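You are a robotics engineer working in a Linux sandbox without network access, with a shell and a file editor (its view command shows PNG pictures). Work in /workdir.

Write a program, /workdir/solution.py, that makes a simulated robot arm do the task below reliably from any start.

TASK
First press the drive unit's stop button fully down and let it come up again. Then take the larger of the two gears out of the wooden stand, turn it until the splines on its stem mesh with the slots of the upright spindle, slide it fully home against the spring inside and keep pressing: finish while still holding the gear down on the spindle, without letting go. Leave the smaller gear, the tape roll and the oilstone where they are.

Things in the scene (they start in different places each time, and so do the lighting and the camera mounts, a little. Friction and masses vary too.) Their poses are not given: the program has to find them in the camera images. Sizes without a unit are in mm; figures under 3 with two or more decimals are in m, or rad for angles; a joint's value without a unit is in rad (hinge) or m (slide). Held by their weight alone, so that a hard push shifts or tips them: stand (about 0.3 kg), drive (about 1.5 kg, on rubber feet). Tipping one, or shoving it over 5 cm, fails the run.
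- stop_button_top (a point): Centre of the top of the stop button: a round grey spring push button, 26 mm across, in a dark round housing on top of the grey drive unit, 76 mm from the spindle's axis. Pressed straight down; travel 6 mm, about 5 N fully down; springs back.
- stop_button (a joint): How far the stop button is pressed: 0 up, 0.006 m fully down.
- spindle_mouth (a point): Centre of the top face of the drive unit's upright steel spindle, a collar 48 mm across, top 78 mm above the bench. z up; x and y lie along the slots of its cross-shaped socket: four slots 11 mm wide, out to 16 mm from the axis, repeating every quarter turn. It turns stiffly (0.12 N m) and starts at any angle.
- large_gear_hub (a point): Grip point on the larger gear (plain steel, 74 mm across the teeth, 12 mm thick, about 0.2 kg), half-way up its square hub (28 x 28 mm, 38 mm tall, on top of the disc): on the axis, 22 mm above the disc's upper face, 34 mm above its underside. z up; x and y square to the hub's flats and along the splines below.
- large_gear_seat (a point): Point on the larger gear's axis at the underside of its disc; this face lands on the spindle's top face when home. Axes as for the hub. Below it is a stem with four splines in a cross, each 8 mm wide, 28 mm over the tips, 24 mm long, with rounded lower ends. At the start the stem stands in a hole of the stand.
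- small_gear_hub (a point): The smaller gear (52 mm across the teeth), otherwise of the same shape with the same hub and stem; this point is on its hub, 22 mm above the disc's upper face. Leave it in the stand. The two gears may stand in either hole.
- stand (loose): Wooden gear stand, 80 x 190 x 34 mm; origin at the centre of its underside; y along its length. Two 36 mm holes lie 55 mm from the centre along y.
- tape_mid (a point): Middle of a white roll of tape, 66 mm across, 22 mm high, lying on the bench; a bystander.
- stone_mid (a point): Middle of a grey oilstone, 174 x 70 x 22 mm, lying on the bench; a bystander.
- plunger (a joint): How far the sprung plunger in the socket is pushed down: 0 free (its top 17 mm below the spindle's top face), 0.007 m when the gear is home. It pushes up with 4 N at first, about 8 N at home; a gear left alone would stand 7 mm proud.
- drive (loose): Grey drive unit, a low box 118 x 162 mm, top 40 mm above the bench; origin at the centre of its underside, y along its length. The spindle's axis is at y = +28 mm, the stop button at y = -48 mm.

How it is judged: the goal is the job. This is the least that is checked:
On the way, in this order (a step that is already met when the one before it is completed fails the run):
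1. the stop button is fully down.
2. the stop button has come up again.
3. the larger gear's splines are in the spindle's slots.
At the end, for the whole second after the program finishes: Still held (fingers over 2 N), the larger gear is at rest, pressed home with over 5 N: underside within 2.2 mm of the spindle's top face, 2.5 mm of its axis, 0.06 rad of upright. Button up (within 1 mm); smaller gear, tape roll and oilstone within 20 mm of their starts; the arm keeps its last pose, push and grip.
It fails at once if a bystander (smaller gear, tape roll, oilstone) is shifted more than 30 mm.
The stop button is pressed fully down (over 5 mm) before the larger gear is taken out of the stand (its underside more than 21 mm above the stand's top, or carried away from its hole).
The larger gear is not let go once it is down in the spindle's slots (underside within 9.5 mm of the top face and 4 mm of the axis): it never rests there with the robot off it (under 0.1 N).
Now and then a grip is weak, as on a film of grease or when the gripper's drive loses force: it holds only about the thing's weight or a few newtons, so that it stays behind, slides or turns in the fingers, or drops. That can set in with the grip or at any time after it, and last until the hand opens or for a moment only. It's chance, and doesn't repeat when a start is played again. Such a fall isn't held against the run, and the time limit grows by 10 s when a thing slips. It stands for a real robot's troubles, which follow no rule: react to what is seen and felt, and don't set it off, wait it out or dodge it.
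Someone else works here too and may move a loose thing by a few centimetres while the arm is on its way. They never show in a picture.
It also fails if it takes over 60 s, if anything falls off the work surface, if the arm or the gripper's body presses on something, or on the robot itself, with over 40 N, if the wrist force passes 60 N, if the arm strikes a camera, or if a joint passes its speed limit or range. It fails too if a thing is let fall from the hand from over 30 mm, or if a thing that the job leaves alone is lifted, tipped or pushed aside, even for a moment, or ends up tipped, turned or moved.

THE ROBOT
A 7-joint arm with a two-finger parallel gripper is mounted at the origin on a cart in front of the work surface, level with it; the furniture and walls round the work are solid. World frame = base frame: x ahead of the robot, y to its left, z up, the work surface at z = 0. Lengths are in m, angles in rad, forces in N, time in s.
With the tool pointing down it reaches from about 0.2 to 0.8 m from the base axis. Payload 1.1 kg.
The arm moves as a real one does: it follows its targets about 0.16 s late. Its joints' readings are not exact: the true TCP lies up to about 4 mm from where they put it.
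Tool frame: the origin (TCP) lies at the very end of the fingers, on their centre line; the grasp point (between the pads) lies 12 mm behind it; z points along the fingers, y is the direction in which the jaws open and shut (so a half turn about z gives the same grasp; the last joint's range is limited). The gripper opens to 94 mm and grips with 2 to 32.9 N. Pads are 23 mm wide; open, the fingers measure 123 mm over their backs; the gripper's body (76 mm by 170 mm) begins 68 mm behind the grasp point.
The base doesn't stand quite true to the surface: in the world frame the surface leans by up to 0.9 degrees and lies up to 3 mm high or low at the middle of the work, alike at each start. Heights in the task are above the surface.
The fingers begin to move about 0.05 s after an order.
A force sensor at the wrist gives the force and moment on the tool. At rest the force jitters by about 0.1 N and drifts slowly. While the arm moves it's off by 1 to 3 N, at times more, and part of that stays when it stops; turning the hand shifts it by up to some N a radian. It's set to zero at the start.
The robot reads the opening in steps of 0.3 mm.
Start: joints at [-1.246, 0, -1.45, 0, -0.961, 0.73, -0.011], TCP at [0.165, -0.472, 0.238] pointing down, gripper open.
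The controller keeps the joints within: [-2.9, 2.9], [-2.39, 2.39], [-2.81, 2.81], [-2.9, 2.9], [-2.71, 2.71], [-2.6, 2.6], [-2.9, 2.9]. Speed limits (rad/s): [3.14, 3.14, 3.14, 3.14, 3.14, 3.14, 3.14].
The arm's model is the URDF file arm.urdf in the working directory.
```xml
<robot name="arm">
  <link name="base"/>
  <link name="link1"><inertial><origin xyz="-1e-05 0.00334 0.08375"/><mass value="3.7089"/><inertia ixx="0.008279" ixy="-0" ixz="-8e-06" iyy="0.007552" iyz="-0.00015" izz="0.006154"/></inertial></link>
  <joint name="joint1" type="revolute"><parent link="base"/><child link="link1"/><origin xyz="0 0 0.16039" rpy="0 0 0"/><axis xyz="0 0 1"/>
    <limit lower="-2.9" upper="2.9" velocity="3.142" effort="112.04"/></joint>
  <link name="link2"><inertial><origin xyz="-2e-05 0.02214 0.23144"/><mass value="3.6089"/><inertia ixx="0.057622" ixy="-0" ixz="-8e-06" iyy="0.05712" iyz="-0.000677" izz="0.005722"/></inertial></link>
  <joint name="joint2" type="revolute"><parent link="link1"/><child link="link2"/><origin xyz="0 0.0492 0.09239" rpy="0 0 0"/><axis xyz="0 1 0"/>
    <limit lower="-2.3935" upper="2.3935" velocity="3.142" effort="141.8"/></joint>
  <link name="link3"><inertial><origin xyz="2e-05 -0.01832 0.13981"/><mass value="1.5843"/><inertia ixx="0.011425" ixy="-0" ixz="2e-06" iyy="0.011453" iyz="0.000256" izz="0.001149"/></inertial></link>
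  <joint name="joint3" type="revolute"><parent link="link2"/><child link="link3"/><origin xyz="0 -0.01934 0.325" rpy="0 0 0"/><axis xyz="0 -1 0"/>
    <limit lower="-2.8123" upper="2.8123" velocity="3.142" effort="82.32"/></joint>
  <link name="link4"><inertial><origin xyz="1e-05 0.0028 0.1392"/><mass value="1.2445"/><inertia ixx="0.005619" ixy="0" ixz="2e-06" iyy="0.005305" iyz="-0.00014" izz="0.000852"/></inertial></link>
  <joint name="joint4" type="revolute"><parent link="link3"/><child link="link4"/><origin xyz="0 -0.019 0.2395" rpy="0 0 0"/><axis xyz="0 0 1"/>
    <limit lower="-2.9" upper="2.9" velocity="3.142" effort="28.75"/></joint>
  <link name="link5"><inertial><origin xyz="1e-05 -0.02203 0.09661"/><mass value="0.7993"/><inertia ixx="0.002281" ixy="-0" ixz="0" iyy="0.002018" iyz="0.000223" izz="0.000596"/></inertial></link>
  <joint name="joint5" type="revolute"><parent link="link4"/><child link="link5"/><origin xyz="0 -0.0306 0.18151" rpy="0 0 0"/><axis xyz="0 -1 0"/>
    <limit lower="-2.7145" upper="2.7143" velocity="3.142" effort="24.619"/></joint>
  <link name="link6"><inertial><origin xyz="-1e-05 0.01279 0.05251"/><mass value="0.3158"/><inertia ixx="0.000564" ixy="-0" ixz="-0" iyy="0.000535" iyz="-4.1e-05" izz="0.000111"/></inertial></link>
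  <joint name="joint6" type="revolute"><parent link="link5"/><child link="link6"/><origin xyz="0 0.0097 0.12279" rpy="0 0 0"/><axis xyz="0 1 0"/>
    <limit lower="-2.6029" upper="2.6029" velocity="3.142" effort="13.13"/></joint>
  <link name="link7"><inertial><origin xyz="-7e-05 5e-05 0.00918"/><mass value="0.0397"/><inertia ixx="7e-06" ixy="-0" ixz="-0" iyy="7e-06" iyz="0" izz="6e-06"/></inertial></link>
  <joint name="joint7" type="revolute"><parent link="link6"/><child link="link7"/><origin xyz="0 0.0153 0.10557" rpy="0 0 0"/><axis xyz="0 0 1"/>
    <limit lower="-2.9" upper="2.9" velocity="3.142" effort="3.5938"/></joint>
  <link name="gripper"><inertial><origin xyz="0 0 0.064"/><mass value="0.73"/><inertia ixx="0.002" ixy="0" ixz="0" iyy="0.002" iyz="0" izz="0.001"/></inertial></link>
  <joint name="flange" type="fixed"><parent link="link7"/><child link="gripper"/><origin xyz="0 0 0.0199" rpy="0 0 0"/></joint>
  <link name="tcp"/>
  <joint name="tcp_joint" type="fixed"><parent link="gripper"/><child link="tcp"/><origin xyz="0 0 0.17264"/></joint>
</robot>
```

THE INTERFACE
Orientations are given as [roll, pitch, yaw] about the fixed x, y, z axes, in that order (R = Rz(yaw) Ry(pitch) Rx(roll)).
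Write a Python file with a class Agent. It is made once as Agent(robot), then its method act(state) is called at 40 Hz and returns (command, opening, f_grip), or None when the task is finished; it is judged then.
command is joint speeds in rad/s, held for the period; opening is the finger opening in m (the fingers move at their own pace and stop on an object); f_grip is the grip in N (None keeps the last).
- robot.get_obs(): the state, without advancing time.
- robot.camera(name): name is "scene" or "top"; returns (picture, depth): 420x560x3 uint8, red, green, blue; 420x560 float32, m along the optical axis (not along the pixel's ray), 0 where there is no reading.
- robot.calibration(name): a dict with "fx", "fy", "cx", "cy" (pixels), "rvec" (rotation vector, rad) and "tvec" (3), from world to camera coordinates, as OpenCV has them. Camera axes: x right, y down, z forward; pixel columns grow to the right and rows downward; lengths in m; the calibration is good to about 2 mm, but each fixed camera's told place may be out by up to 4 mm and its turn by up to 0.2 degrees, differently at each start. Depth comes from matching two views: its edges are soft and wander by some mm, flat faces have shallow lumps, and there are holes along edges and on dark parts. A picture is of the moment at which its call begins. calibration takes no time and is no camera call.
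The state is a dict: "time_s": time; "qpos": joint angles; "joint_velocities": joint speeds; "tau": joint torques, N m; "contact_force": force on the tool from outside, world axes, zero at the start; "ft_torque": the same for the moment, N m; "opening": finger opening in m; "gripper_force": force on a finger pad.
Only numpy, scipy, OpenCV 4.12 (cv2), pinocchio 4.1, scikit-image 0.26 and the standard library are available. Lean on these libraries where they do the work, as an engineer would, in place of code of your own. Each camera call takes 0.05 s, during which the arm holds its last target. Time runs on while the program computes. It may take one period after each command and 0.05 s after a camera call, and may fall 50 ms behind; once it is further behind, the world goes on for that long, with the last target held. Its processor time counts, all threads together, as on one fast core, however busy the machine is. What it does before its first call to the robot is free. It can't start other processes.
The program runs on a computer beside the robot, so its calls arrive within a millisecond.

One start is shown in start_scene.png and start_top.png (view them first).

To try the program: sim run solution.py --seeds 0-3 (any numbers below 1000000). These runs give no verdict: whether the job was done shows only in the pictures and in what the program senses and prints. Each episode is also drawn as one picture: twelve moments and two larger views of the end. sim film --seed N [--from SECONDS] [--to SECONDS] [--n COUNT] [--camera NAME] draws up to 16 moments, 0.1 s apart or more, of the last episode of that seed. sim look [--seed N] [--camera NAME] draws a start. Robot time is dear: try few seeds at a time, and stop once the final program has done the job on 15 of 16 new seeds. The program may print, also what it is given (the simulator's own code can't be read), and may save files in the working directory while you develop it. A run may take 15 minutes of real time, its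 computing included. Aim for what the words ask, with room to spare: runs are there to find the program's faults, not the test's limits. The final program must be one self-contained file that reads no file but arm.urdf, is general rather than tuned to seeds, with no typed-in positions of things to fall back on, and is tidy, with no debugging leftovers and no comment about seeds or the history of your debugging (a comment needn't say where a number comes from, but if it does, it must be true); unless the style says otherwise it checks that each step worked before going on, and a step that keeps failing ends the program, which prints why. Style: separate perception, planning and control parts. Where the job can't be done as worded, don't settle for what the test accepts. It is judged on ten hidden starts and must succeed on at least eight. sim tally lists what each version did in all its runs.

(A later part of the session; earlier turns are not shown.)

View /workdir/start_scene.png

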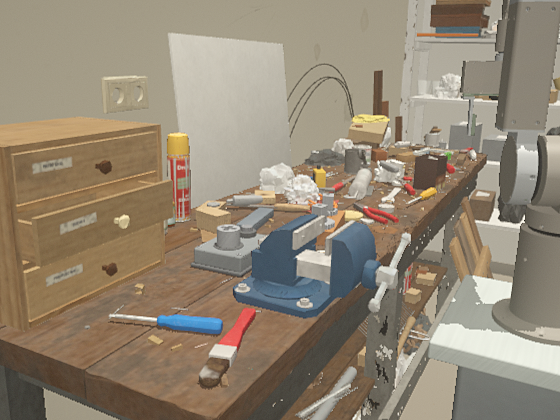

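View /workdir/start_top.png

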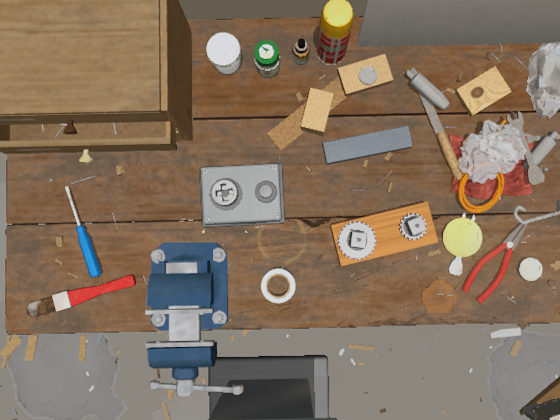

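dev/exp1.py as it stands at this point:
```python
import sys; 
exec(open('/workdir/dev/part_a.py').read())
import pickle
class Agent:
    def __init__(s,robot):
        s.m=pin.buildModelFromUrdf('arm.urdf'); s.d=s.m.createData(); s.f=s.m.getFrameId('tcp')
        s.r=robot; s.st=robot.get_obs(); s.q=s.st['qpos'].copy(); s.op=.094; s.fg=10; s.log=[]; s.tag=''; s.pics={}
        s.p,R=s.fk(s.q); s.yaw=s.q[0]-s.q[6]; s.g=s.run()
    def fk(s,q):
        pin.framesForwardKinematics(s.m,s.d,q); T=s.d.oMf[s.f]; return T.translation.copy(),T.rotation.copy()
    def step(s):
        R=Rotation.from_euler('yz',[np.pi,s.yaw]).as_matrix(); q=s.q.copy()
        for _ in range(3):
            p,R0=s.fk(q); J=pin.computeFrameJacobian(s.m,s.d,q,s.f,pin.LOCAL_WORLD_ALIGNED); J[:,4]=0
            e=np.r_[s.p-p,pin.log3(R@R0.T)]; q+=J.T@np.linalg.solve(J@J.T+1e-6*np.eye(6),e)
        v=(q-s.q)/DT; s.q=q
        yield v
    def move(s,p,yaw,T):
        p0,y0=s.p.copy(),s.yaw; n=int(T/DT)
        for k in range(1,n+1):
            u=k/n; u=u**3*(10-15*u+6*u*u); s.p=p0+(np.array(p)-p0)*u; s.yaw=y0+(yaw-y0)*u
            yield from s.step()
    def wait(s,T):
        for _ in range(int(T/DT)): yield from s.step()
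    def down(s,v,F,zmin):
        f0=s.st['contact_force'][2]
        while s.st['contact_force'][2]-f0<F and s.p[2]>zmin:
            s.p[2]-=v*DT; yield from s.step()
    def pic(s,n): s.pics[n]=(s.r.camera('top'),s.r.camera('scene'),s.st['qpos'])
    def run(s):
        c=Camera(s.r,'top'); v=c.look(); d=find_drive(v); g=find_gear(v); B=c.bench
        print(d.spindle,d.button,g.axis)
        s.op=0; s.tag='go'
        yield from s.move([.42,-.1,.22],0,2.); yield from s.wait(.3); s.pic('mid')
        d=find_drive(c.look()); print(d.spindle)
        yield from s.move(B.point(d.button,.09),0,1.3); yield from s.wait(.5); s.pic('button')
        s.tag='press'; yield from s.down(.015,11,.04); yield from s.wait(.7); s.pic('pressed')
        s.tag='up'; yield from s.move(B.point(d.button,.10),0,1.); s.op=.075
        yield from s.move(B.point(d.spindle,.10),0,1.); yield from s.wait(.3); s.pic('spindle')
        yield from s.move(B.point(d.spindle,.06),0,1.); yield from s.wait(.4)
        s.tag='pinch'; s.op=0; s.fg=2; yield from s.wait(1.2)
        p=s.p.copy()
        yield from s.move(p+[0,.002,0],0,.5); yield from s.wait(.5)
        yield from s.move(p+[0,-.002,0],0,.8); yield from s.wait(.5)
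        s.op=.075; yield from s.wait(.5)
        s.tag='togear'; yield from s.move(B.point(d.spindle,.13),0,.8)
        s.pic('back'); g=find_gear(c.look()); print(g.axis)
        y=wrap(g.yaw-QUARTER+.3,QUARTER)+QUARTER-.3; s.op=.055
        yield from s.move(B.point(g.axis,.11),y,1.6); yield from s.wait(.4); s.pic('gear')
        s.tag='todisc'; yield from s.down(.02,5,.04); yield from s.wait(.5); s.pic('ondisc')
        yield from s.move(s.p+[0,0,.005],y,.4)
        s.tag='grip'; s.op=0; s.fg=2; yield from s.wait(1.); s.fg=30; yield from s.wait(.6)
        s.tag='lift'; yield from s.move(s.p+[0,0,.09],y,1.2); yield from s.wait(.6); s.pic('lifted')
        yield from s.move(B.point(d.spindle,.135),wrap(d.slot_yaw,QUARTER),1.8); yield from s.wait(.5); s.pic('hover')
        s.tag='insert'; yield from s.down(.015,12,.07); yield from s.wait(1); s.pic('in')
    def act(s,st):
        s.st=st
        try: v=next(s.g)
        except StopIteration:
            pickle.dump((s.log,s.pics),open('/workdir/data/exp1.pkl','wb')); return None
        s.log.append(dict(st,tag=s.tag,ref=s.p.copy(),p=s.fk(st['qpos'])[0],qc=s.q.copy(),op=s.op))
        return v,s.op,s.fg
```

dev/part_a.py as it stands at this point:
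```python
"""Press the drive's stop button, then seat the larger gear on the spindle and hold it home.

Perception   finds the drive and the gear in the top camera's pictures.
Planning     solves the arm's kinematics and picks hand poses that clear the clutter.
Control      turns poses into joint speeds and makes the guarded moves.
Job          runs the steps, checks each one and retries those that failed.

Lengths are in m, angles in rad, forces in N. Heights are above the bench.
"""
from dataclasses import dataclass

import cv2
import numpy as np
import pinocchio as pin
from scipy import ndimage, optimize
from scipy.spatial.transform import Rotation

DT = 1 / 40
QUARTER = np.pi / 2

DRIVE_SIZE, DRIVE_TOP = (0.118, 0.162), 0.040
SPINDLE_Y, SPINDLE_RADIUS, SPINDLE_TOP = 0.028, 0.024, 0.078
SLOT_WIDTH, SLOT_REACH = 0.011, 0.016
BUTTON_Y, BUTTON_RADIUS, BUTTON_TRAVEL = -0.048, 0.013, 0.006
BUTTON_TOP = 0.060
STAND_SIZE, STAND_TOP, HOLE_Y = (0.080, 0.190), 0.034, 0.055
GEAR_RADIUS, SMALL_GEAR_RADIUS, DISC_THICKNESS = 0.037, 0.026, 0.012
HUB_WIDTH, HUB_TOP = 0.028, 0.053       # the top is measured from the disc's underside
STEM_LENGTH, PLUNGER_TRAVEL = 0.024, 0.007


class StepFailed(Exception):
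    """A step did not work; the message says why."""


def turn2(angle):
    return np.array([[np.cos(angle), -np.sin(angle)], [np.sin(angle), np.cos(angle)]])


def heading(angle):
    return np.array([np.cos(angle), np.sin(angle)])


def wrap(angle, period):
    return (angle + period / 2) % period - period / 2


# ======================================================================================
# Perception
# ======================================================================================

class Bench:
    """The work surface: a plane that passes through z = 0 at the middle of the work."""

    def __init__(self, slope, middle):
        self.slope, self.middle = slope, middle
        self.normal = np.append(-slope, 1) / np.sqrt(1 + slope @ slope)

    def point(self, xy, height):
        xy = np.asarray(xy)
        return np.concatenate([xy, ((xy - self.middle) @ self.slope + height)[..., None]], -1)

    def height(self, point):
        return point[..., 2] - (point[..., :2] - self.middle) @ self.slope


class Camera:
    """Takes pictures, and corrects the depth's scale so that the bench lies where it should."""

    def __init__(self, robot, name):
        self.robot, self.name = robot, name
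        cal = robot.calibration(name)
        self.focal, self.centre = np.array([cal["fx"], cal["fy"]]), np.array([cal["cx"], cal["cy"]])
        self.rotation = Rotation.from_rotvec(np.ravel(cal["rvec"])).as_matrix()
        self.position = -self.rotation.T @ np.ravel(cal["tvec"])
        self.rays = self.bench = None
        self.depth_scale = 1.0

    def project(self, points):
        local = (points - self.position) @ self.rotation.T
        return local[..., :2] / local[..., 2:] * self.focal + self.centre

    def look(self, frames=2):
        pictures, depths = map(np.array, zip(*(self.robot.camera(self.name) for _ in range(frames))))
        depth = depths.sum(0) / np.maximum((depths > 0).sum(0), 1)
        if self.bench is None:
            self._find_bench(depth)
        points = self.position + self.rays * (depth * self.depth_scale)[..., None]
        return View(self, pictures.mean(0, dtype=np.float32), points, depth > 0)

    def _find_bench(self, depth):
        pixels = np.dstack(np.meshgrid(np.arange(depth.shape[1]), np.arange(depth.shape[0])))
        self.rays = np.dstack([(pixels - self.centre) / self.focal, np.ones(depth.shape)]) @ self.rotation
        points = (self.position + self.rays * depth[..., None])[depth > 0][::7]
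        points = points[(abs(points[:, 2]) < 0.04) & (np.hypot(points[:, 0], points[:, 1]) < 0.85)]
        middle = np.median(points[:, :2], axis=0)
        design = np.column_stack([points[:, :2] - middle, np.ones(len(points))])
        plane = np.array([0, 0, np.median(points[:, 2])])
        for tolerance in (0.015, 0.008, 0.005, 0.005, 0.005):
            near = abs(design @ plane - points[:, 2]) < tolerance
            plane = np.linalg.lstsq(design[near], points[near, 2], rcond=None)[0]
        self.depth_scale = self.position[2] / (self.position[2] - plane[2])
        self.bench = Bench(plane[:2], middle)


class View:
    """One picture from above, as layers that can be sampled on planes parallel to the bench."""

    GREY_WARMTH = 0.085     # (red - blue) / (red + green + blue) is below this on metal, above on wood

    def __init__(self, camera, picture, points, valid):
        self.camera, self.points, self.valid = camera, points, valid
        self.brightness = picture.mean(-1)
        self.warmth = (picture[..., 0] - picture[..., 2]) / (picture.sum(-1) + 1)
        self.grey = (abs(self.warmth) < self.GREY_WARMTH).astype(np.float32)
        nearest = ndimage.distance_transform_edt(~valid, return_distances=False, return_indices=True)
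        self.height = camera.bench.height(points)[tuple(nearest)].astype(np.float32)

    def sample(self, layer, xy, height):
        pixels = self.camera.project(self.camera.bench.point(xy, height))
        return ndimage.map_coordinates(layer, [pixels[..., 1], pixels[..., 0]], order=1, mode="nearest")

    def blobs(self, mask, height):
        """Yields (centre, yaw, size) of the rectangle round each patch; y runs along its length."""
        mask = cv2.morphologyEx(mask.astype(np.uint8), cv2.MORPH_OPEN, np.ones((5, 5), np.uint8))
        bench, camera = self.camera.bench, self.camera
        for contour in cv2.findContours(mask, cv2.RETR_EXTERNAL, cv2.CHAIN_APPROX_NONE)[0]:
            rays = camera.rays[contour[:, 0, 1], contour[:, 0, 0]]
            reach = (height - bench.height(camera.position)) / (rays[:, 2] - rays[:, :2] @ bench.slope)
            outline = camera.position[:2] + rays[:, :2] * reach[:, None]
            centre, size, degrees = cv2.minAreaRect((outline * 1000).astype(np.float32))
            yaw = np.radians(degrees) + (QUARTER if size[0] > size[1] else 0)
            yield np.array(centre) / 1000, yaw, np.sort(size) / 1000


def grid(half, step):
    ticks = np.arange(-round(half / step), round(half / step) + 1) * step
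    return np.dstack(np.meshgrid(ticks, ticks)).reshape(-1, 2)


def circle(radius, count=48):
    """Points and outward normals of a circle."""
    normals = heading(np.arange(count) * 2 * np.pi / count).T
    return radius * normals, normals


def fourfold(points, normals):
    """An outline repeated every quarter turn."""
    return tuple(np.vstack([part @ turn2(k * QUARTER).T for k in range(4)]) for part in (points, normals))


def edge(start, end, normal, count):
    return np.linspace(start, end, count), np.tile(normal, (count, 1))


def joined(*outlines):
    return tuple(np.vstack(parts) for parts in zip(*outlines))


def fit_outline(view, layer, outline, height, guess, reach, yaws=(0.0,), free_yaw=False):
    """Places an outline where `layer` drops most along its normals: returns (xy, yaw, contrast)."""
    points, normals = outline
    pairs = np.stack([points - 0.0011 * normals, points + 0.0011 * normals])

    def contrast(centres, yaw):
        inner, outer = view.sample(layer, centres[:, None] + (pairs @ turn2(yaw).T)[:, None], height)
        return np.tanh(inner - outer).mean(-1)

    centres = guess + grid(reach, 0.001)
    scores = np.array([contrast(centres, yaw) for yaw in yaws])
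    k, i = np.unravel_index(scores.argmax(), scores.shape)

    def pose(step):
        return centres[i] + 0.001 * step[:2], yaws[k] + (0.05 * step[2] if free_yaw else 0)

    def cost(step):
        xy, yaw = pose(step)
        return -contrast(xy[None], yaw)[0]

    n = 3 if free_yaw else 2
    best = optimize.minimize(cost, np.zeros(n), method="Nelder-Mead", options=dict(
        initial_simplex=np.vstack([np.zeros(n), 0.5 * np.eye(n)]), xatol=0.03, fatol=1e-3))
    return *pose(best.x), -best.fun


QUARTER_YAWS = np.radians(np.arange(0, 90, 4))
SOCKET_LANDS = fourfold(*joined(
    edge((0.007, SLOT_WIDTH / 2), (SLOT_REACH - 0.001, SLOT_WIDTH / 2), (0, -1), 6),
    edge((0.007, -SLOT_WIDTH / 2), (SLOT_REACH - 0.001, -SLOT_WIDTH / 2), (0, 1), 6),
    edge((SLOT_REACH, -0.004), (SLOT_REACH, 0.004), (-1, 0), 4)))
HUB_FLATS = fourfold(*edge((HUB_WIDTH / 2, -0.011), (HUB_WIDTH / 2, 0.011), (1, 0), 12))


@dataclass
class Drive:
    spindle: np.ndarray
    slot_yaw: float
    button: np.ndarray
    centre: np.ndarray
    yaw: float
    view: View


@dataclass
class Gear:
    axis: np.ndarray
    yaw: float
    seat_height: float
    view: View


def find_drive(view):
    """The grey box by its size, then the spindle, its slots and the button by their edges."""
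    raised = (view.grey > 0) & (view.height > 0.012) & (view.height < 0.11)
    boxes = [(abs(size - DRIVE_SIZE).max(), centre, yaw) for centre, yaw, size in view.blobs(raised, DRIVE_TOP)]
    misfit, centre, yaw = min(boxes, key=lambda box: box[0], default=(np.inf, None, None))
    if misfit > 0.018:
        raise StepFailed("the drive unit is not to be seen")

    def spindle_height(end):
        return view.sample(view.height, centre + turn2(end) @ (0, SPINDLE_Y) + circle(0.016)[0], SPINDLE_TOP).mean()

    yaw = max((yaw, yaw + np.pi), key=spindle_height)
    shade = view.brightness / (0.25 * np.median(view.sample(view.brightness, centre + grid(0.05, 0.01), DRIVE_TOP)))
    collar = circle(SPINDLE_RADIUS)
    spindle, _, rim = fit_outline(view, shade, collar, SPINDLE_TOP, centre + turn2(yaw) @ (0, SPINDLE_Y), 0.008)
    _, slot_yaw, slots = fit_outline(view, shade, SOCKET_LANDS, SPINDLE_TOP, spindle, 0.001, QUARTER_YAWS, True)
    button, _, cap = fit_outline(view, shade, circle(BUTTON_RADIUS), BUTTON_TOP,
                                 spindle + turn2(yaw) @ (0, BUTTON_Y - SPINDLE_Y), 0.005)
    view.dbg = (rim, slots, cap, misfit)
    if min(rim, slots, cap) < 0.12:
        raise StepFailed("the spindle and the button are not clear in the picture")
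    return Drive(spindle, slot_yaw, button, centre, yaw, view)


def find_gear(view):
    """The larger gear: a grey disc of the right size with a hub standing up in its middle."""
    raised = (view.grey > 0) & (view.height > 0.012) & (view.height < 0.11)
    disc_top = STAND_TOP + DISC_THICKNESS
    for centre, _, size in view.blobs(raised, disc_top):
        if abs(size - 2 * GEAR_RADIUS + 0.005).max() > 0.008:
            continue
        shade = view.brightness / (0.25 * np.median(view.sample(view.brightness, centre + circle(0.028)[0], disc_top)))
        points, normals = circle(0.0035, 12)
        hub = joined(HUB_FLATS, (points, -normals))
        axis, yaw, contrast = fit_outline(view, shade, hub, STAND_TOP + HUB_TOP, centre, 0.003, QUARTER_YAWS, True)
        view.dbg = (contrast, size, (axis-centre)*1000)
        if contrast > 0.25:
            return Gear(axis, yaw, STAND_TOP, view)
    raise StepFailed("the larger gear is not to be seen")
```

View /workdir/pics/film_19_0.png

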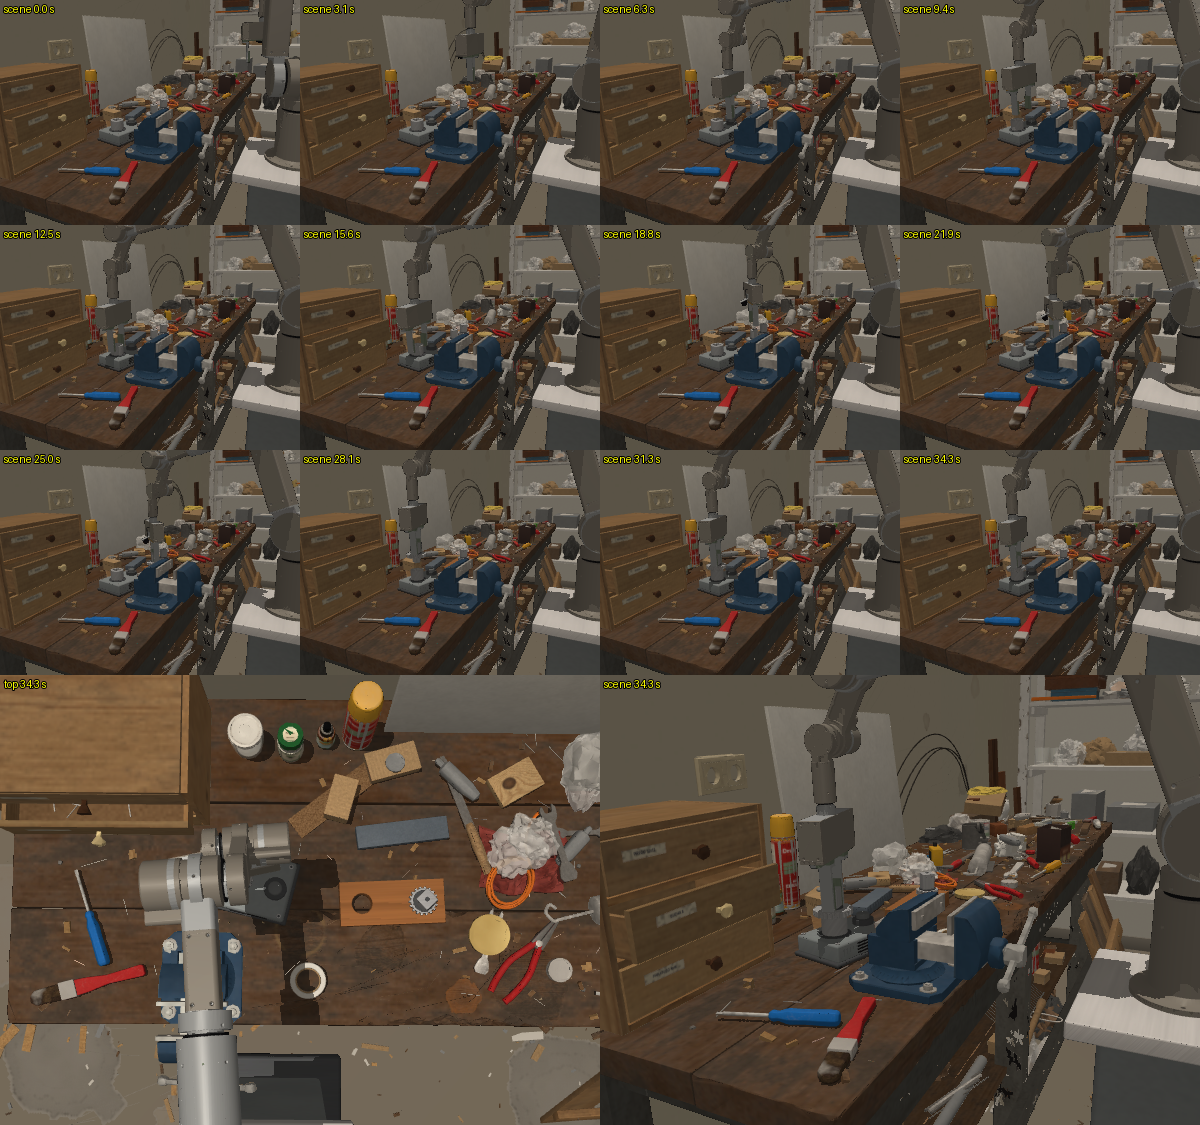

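```bash
cd /workdir; python - <<'E'
a=open('dev/part_a.py').read()
a=a.replace("    view.dbg = (rim, slots, cap, misfit)\n","").replace("        view.dbg = (contrast, size, (axis-centre)*1000)\n","")
a=a.replace("BUTTON_TOP = 0.060","BUTTON_TOP = 0.063                      # measured by touch")
a=a.replace("from dataclasses import dataclass","from collections import deque\nfrom dataclasses import dataclass")
a+='''

def has_moved(before, after, xy, radius):
    """Whether height and colour have both changed near xy, where the arm hides neither picture."""
    hidden = ndimage.maximum_filter(np.maximum(before.height, after.height), 11) > 0.105
    near = np.linalg.norm(before.points[..., :2] - xy, axis=-1) < radius
    changed = (abs(after.height - before.height) > 0.018) & (abs(after.warmth - before.warmth) > 0.05)
    return ndimage.binary_opening(changed & near & ~hidden, iterations=1).sum() > 40


# ======================================================================================
# Planning
# ======================================================================================
# A pose is (x, y, height, yaw) of the fingertips, with the hand square to the bench.
# The jaws move at right angles to heading(yaw).

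class Kinematics:
    def __init__(self):
        self.model = pin.buildModelFromUrdf("arm.urdf")
        self.data = self.model.createData()
        self.tcp = self.model.getFrameId("tcp")

    def forward(self, q):
        pin.framesForwardKinematics(self.model, self.data, q)
        frame = self.data.oMf[self.tcp]
        return frame.translation.copy(), frame.rotation.copy()

    def inverse(self, q, position, rotation):
        """Joint 5 is left alone, so that a pose is always reached with the same posture."""
        for _ in range(3):
            at, turned = self.forward(q)
            error = np.concatenate([position - at, pin.log3(rotation @ turned.T)])
            jacobian = pin.computeFrameJacobian(self.model, self.data, q, self.tcp, pin.LOCAL_WORLD_ALIGNED)
            jacobian[:, 4] = 0
            q = q + jacobian.T @ np.linalg.solve(jacobian @ jacobian.T + 1e-5 * np.eye(6), error)
        return np.clip(q, self.model.lowerPositionLimit + 0.05, self.model.upperPositionLimit - 0.05)


class Planner:
    """Keeps the hand clear of the tall things on the bench; it passes over all the low ones."""

    TALL = 0.10
    MARGIN = 0.025
    # Fingers, body and the bracket on its side: centre along the heading, half sizes, underside.
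    HAND = ((0.0, (0.012, 0.062), 0.0), (0.0, (0.038, 0.085), 0.080), (0.045, (0.045, 0.025), 0.080))

    def __init__(self, view):
        tall = ndimage.binary_erosion(view.height > self.TALL) & view.valid
        self.xy, self.top = view.points[tall][::3, :2], view.height[tall][::3]

    def clearance(self, pose):
        local = (self.xy - pose[:2]) @ turn2(pose[3])
        gaps = [np.hypot(np.linalg.norm(np.maximum(abs(local - (ahead, 0)) - half, 0), axis=1),
                         np.maximum(pose[2] + underside - self.top, 0)).min(initial=1.0)
                for ahead, half, underside in self.HAND]
        return min(gaps)

    def best_yaw(self, xy, height, yaws, preferred, sweep=(0.0,)):
        """Of the yaws with the most room (or room enough), the nearest to the preferred one."""
        def merit(yaw):
            room = min(self.clearance(np.array([*xy, height, yaw + turn])) for turn in sweep)
            return min(room, self.MARGIN) - 0.002 * abs(yaw + np.mean(sweep) - preferred)
        return max(yaws, key=merit)

    def square_yaw(self, xy, height, flats_yaw, preferred):
        """The best of the yaws that are square to a thing which repeats every quarter turn."""
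        yaws = wrap(flats_yaw, QUARTER) + QUARTER * np.array([-1, 0, 1])
        return self.best_yaw(xy, height, yaws, preferred)

    def route(self, start, goal, least_height):
        """Up, across and down, crossing at the lowest height that leaves room."""
        room = min(self.MARGIN, 0.8 * self.clearance(start), 0.8 * self.clearance(goal))
        for height in np.arange(max(least_height, start[2], goal[2]), 0.35, 0.02):
            ends = [np.array([*pose[:2], height, pose[3]]) for pose in (start, goal)]
            if all(self.clearance(pose) >= room for pose in np.linspace(*ends, 10)):
                return [*ends, goal]
        raise StepFailed("there is no free way for the hand")

    def lookout(self, xy, standoff, least_height, yaw):
        """A pose short of xy, from which the arm does not hide it from the top camera."""
        pose = np.array([*(xy * (1 - standoff / np.linalg.norm(xy))), least_height, yaw])
        while self.clearance(pose) < self.MARGIN:
            pose[2] += 0.01
        return pose


def trajectory(start, waypoints, speed=0.30, turn_speed=1.1, overlap=0.3):
    """Poses, one per period: minimum-jerk legs, each begun `overlap` s before the last one ends."""
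    legs = [leg for leg in np.diff([start, *waypoints], axis=0) if abs(leg).max() > 1e-5]
    if not legs:
        return []
    lengths = np.array([np.linalg.norm(leg[:3]) for leg in legs])
    turns = np.array([abs(leg[3]) for leg in legs])
    spans = np.max([lengths / speed, 2.2 * np.sqrt(lengths), turns / turn_speed, np.sqrt(turns)], axis=0) + 0.1
    starts = np.cumsum([0, *(spans[:-1] - np.minimum(overlap, 0.35 * np.minimum(spans[:-1], spans[1:])))])
    times = np.arange(1, np.ceil((starts + spans).max() / DT) + 1) * DT
    u = np.clip((times[:, None] - starts) / spans, 0, 1)
    return start + (u ** 3 * (10 - 15 * u + 6 * u ** 2)) @ np.array(legs)


# ======================================================================================
# Control
# ======================================================================================

class GearLost(StepFailed):
    """The gear has left the fingers."""


class Arm:
    """Motion primitives. Each is a generator that yields one command per period."""

    MAX_JOINT_SPEED = 2.6
    COLLISION_FORCE = 22.0

    def __init__(self, kinematics, bench, state):
        self.kinematics, self.bench = kinematics, bench
        self.lean = Rotation.align_vectors([bench.normal], [[0, 0, 1]])[0].as_matrix()
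        self.shift = np.zeros(3)        # from where the camera sees a thing to where the arm feels it
        self.forces = deque(maxlen=10)
        self.force_zero = np.zeros(3)
        self.sense(state)
        self.joint_target = np.array(state["qpos"], float)
        self.target = self.pose()
        self.opening, self.grip = state["opening"], 10.0
        self.holding = False

    def sense(self, state):
        self.state = state
        self.forces.append(np.array(state["contact_force"]))

    def pose(self):
        position, rotation = self.kinematics.forward(np.array(self.state["qpos"]))
        position -= self.shift
        return np.array([*position[:2], self.bench.height(position), np.arctan2(-rotation[0, 1], rotation[1, 1])])

    def force(self, samples=2):
        return np.mean(list(self.forces)[-samples:], axis=0) - self.force_zero

    def zero_force(self):
        self.force_zero = np.mean(self.forces, axis=0)

    def recalibrate(self, shift):
        """Adds to the shift without moving the arm."""
        position = self.bench.point(self.target[:2], self.target[2]) - shift
        self.shift = self.shift + shift
        self.target[:3] = *position[:2], self.bench.height(position)

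    def tick(self):
        position = self.bench.point(self.target[:2], self.target[2]) + self.shift
        rotation = self.lean @ pin.rpy.rpyToMatrix(0, np.pi, self.target[3])
        speeds = (self.kinematics.inverse(self.joint_target, position, rotation) - self.joint_target) / DT
        speeds /= max(1, abs(speeds).max() / self.MAX_JOINT_SPEED)
        self.joint_target += speeds * DT
        yield speeds, self.opening, self.grip
        if self.holding and self.state["opening"] < HUB_WIDTH - 0.006:
            self.holding = False
            raise GearLost("the gear slipped out of the fingers")

    def wait(self, seconds):
        for _ in range(round(seconds / DT)):
            yield from self.tick()

    def move(self, waypoints, settle=0.0, **limits):
        """A move through free space, broken off if the hand meets something."""
        start_force = self.force(4)
        for pose in trajectory(self.target, waypoints, **limits):
            self.target = pose.copy()
            yield from self.tick()
            if np.linalg.norm(self.force() - start_force) > self.COLLISION_FORCE:
                self.target = self.pose()
                raise StepFailed("the hand met something on its way")
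        yield from self.wait(settle)

    def rise(self, height, speed=0.30):
        """Straight up. The force is not watched, as the move may begin in contact."""
        goal = self.target.copy()
        goal[2] = max(goal[2], height)
        for pose in trajectory(self.target, [goal], speed):
            self.target = pose.copy()
            yield from self.tick()

    def give_way(self):
        """Moves a little with the sideways force."""
        side = self.force()[:2]
        excess = max(np.linalg.norm(side) - 2.0, 0)
        self.target[:2] += side / (excess + 2.0) * min(0.0008 * excess, 0.006) * DT

    def push_down(self, force, floor, speed, yielding=False):
        """Down until the force is felt or the target is at the floor; returns the (height, force) felt."""
        trace = [(self.pose()[2], self.force()[2])]
        while trace[-1][1] < force and self.target[2] > floor:
            easing = np.clip(1.3 - trace[-1][1] / force, 0.3, 1)
            self.target[2] = max(self.target[2] - speed * easing * DT, floor)
            if yielding:
                self.give_way()
            yield from self.tick()
            trace.append((self.pose()[2], self.force()[2]))
        return np.array(trace)

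    def lower(self, height, speed):
        """Down to a height at which nothing should be touched."""
        yield from self.push_down(4.0, height, speed)
        for _ in range(10):
            if self.force()[2] > 3.5:
                self.target[2] = self.pose()[2] + 0.003
                raise StepFailed("the fingers came down on something")
            yield from self.tick()

    def close(self, grip):
        """Closes the fingers until they stand still on something."""
        self.opening, self.grip = 0.0, grip
        openings = deque(maxlen=8)
        while len(openings) < openings.maxlen or np.ptp(openings) > 0.0004:
            yield from self.tick()
            openings.append(self.state["opening"])

    def open(self, opening):
        self.opening, self.grip, self.holding = opening, 15.0, False
        for _ in range(40):
            yield from self.tick()
            if self.state["opening"] > opening - 0.002:
                break


# ======================================================================================
# The job
# ======================================================================================

class Job:
    CRUISE = 0.125                                  # fingertip height, empty-handed
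    CARRY = 0.146                                   # and with the gear, whose stem clears the other's hub
    HOME = SPINDLE_TOP + DISC_THICKNESS             # and on the disc of the seated gear
    LIGHT_GRIP, FIRM_GRIP = 2.0, 30.0
    FINAL_PUSH = 20.0

    def __init__(self, robot):
        self.robot = robot
        self.kinematics = Kinematics()
        self.camera = Camera(robot, "top")
        self.view = self.camera.look()
        self.planner = Planner(self.view)
        self.arm = Arm(self.kinematics, self.camera.bench, robot.get_obs())
        self.drive = self.gear = None

    def say(self, text):
        print(f"[{self.arm.state['time_s']:5.1f} s] {text}")

    def run(self):
        try:
            self.drive, self.gear = find_drive(self.view), find_gear(self.view)
            yield from self.attempt(self.press_button, 3)
            yield from self.attempt(self.feel_spindle, 3)
            yield from self.attempt(self.fit_gear, 5)
        except StepFailed as failure:
            self.say(f"giving up: {failure}")

    def attempt(self, step, tries):
        for remaining in reversed(range(tries)):
            try:
                return (yield from step())
            except StepFailed as failure:
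                self.say(f"{step.__name__} failed: {failure}")
                if not remaining:
                    raise StepFailed(f"{step.__name__} failed {tries} times") from failure

    # ---- moving and looking

    def cruise_height(self):
        return self.CARRY if self.arm.holding else self.CRUISE

    def travel(self, goal, settle=0.0):
        route = self.planner.route(self.arm.target, np.array(goal), self.cruise_height())
        yield from self.arm.move(route, settle)

    def look_for(self, find, xy, standoff):
        """Stands back from xy and looks; stands further back if the thing is not found."""
        yield from self.arm.rise(self.cruise_height())
        for extra in (0.0, 0.08):
            yaw = np.clip(self.arm.target[3], -QUARTER / 2, QUARTER / 2)
            yield from self.travel(self.planner.lookout(xy, standoff + extra, self.cruise_height(), yaw), 0.15)
            try:
                return find(self.camera.look())
            except StepFailed:
                if extra:
                    raise

    def drive_has_moved(self):
        return has_moved(self.drive.view, self.camera.look(1), self.drive.centre, 0.13)

    def go_over_drive(self, pose_for, look_first=False):
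        """Goes to pose_for(drive), and finds the drive anew if it was moved meanwhile."""
        for _ in range(3):
            if look_first:
                self.drive = yield from self.look_for(find_drive, self.drive.centre, 0.19)
            yield from self.travel(pose_for(self.drive), 0.15)
            if not self.drive_has_moved():
                yield from self.arm.wait(0.1)
                return self.arm.zero_force()
            self.say("the drive has been moved")
            look_first = True
        raise StepFailed("the drive does not stay in its place")

    # ---- the stop button

    def press_button(self):
        arm = self.arm

        def above(drive):
            yaw = self.planner.best_yaw(drive.button, BUTTON_TOP - 0.01, np.arange(-1.2, 1.3, 0.2), 0.0)
            return (*drive.button, BUTTON_TOP + 0.028, yaw)

        arm.opening = 0.0
        yield from self.go_over_drive(above, look_first=True)
        trace = yield from arm.push_down(10.0, BUTTON_TOP - 0.022, 0.020)
        yield from arm.wait(0.2)
        bottom = arm.pose()[2]
        stroke = trace[np.nonzero(trace[:, 1] < 1.0)[0][-1], 0] - bottom
        if arm.force()[2] < 8.0 or not 0.005 < stroke < 0.009 or abs(bottom + BUTTON_TRAVEL - BUTTON_TOP) > 0.010:
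            raise StepFailed(f"that did not feel like the button (stroke {stroke * 1000:.1f} mm)")
        followed = 0.0
        while arm.pose()[2] < bottom + BUTTON_TRAVEL + 0.002:
            arm.target[2] += 0.020 * DT
            yield from arm.tick()
            if arm.force(1)[2] > 0.8:
                followed = arm.pose()[2] - bottom
        if followed < BUTTON_TRAVEL / 2:
            raise StepFailed("the button did not come up with the fingers")
        arm.recalibrate(np.array([0, 0, bottom + BUTTON_TRAVEL - BUTTON_TOP]))
        self.say(f"button pressed {stroke * 1000:.1f} mm and up again ({followed*1000:.1f})")

    # ---- where the spindle really is

    def feel_spindle(self):
        """Touches the collar from two directions, to learn how far camera and arm disagree."""
        arm, height, sweep, wide = self.arm, SPINDLE_TOP - 0.011, 1.2, 0.078

        def above(drive):
            yaw = self.planner.best_yaw(drive.spindle, height, np.arange(-1.8, 0.7, 0.1), 0.0, np.linspace(0, sweep, 4))
            return (*drive.spindle, SPINDLE_TOP + 0.012, yaw + sweep)

        yield from arm.rise(SPINDLE_TOP + 0.015)
        arm.opening = wide
        retrying, self.felt_before = getattr(self, "felt_before", False), True
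        yield from self.go_over_drive(above, look_first=retrying)
        yield from arm.lower(height, 0.030)
        directions, offsets = [], []
        for turn in (0.0, -sweep):
            yield from arm.move([arm.target + (0, 0, 0, turn)], 0.35 if turn else 0.0)
            arm.zero_force()
            yield from arm.close(self.LIGHT_GRIP)
            pose, gap = arm.pose(), arm.state["opening"] - 2 * SPINDLE_RADIUS
            jaws = heading(pose[3] + QUARTER)
            directions.append(jaws)
            offsets.append(jaws @ (pose[:2] - self.drive.spindle) + np.sign(jaws @ arm.force(4)[:2]) * max(gap, 0) / 2)
            yield from arm.open(wide)
            if gap < -0.002:
                raise StepFailed("the spindle is not between the fingers")
        error = np.linalg.solve(directions, offsets)
        yield from arm.rise(SPINDLE_TOP + 0.015)
        if np.linalg.norm(error) > 0.016:
            raise StepFailed("the spindle is not where it was seen")
        arm.recalibrate(np.append(error, 0))
        self.say(f"spindle felt {np.round(error * 1000, 1)} mm from where it was seen")

    # ---- the gear

    def fit_gear(self):
        if not self.arm.holding:
            yield from self.grasp_gear()
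            yield from self.lift_gear()
        yield from self.insert_gear()

    def grasp_gear(self):
        arm = self.arm
        yield from arm.open(0.054)
        self.gear = gear = yield from self.look_for(find_gear, self.gear.axis, 0.16)
        disc = gear.seat_height + DISC_THICKNESS
        yaw = self.planner.square_yaw(gear.axis, disc, gear.yaw, 0.0)
        yield from self.travel((*gear.axis, gear.seat_height + HUB_TOP + 0.015, yaw), 0.2)
        arm.zero_force()
        yield from arm.lower(disc + 0.007, 0.035)
        arm.grip = self.LIGHT_GRIP
        while arm.opening > HUB_WIDTH + 0.010:
            arm.opening -= 0.05 * DT
            yield from arm.tick()
            if np.linalg.norm(arm.force()[:2]) > 2.0:
                raise StepFailed("the hub is not midway between the fingers")
        yield from arm.close(self.LIGHT_GRIP)
        if abs(arm.state["opening"] - HUB_WIDTH) > 0.004:
            raise StepFailed(f"the fingers closed to {arm.state['opening'] * 1000:.1f} mm, not on the hub")
        yield from self.slide_to_disc(disc - 0.012)
        if abs(arm.state["opening"] - HUB_WIDTH) > 0.0015 or abs(arm.pose()[2] - disc) > 0.006:
            raise StepFailed("the hub does not sit squarely in the fingers")
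        arm.holding = True
        self.say(f"gear gripped {(arm.pose()[2]-disc)*1000:.1f}")

    def slide_to_disc(self, floor):
        """Slides the fingers down the hub until their tips bear on the disc, then grips."""
        self.arm.grip = self.LIGHT_GRIP
        yield from self.arm.wait(0.15)
        yield from self.arm.push_down(10.0, floor, 0.015)
        yield from self.arm.close(self.FIRM_GRIP)

    def lift_gear(self):
        arm = self.arm
        yield from arm.rise(arm.pose()[2] + 0.012, 0.025)
        yield from arm.rise(self.CARRY)
        yield from arm.wait(0.3)
        weight = -arm.force(6)[2]
        self.say(f"gear lifted, weighing {weight:.1f} N")

    def insert_gear(self):
        arm = self.arm

        def above(drive):
            yaw = self.planner.square_yaw(drive.spindle, self.HOME, drive.slot_yaw, arm.target[3] / 2)
            return (*drive.spindle, self.CARRY - 0.008, yaw)

        yield from self.go_over_drive(above, look_first=self.drive_has_moved())
        floor = self.HOME - 0.012
        trace = yield from arm.push_down(12.0, floor, 0.022, yielding=True)
        yield from arm.wait(0.15)
        self.say(f"stopped {(arm.pose()[2]-self.HOME)*1000:.1f} {arm.force()}")
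        yield from arm.push_down(self.FINAL_PUSH - 1, floor, 0.008, yielding=True)
        yield from arm.wait(0.5)
        self.say(f"end {(arm.pose()[2]-self.HOME)*1000:.1f} {arm.force()} {(arm.pose()[:2]-self.drive.spindle)*1000}")


class Agent:
    def __init__(self, robot):
        self.job = Job(robot)
        self.steps = self.job.run()

    def act(self, state):
        self.job.arm.sense(state)
        return next(self.steps, None)
'''
open('solution.py','w').write(a)
E
cat > dev/wrap_tail.py <<'E'

# ---- dev logging
import pickle as _pk, os as _os
_A=Agent
class Agent(_A):
    def __init__(s,robot):
        s.pics=[]; s.log=[]; s.rb=robot; cam=robot.camera
        class R:
            get_obs=staticmethod(robot.get_obs); calibration=staticmethod(robot.calibration)
            def camera(self,n):
                p=cam(n); s.pics.append((s.log[-1]['time_s'] if s.log else 0,n,p)); return p
        super().__init__(R())
    def act(s,st):
        c=super().act(st); a=s.job.arm; g=s.steps; names=[]
        while g is not None and hasattr(g,'gi_code'): names.append(g.gi_code.co_name); g=g.gi_yieldfrom
        s.log.append(dict(st,tag=names[-2] if len(names)>1 else '',ref=a.target[:3].copy(),p=a.pose()[:3],yaw=a.pose()[3],op=a.opening))
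        if c is None:
            n='r%d_%d'%(_os.getpid(),int(abs(s.rb.calibration('top')['tvec'][0])*1e6))
            _pk.dump((s.log,s.pics,s.rb.calibration('top'),s.rb.calibration('scene'),s.rb.camera('top'),s.rb.camera('scene')),open(f'/workdir/data/{n}.pkl','wb')); print('LOG',n)
        return c
E
cat > dev/go.sh <<'E'
#!/bin/bash
# usage: go.sh seeds [patchfile]
cd /workdir; cat solution.py $2 dev/wrap_tail.py > dev/run.py
sim run dev/run.py --seeds $1 > dev/last.log; grep -v -e LOG -e printed: dev/last.log | sed 's/peaks (.*limit)//'
python - <<'P'
import re,os
for b in re.split(r'(?m)^(?=seed \d+:)',open('/workdir/dev/last.log').read()):
    m=re.match(r'seed (\d+):.*?LOG (\w+)',b,re.S)
    if m: os.rename(f'/workdir/data/{m[2]}.pkl',f'/workdir/data/run{m[1]}.pkl')
P
E
chmod +x dev/go.sh; dev/go.sh 1-4
```

```text
seed 1: ran (30.6 s, 0.15 s of it while the program computed)
  : {'wrist_N': 24.73, 'joint_speed': 0.58}
    [  7.9 s] button pressed 6.2 mm and up again (5.6)
    [ 14.8 s] spindle felt [ 4.4 -0.8] mm from where it was seen
    [ 22.1 s] gear gripped 1.5
    [ 23.9 s] gear lifted, weighing 2.1 N
    [ 28.6 s] stopped 1.1 [-7.1063824  -0.44562057 16.43566101]
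    [ 29.2 s] end 1.0 [-8.88313976 -0.46810717 25.39369546] [0.64544714 0.67514701]
seed 2: ran (33.57 s, 0.15 s of it while the program computed)
  : {'wrist_N': 23.91, 'joint_speed': 0.58}; upsets: ['drive was moved 19 mm at 3.4 s']
    [  4.5 s] the drive has been moved
    [ 11.7 s] button pressed 6.2 mm and up again (5.9)
    [ 18.5 s] spindle felt [-1.1  1.5] mm from where it was seen
    [ 25.3 s] gear gripped 1.1
    [ 27.1 s] gear lifted, weighing 2.2 N
    [ 31.4 s] stopped 1.2 [-5.24532497 -0.95766083 16.75272945]
    [ 32.2 s] end 1.2 [-6.76013277 -1.0928446  24.83309525] [0.85834135 0.07202692]
seed 3: ran (29.65 s, 0.17 s of it while the program computed)
  : {'wrist_N': 22.58, 'joint_speed': 0.58}; upsets: ['drive was moved 25 mm at 2.1 s']
    [  7.7 s] button pressed 6.3 mm and up again (6.4)
    [ 14.5 s] spindle felt [1.1 5.6] mm from where it was seen
    [ 21.4 s] gear gripped 0.4
    [ 23.1 s] gear lifted, weighing 2.1 N
    [ 27.6 s] stopped 1.7 [-5.50773988 -4.48072632 17.37319473]
    [ 28.2 s] end 1.6 [-6.52698272 -3.65868515 23.25844456] [-0.14868402 -2.58331696]
seed 4: ran (29.03 s, 0.21 s of it while the program computed)
  : {'wrist_N': 20.97, 'joint_speed': 0.58}
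    [  7.8 s] button pressed 6.2 mm and up again (6.2)
    [ 14.6 s] spindle felt [5.9 3.1] mm from where it was seen
    [ 21.6 s] gear gripped 0.3
    [ 23.4 s] gear lifted, weighing 2.0 N
    [ 27.0 s] stopped 25.2 [-4.56858145 -0.57481648 17.09644588]
    [ 27.6 s] end 25.1 [-5.85988251 -0.54752626 22.51909748] [2.1678387  0.65263324]
seed 1 drawn, picture: /workdir/pics/film_23_1.png
seed 2 drawn, picture: /workdir/pics/film_23_2.png
seed 3 drawn, picture: /workdir/pics/film_23_3.png
seed 4 drawn, picture: /workdir/pics/film_23_4.png
4 run
```

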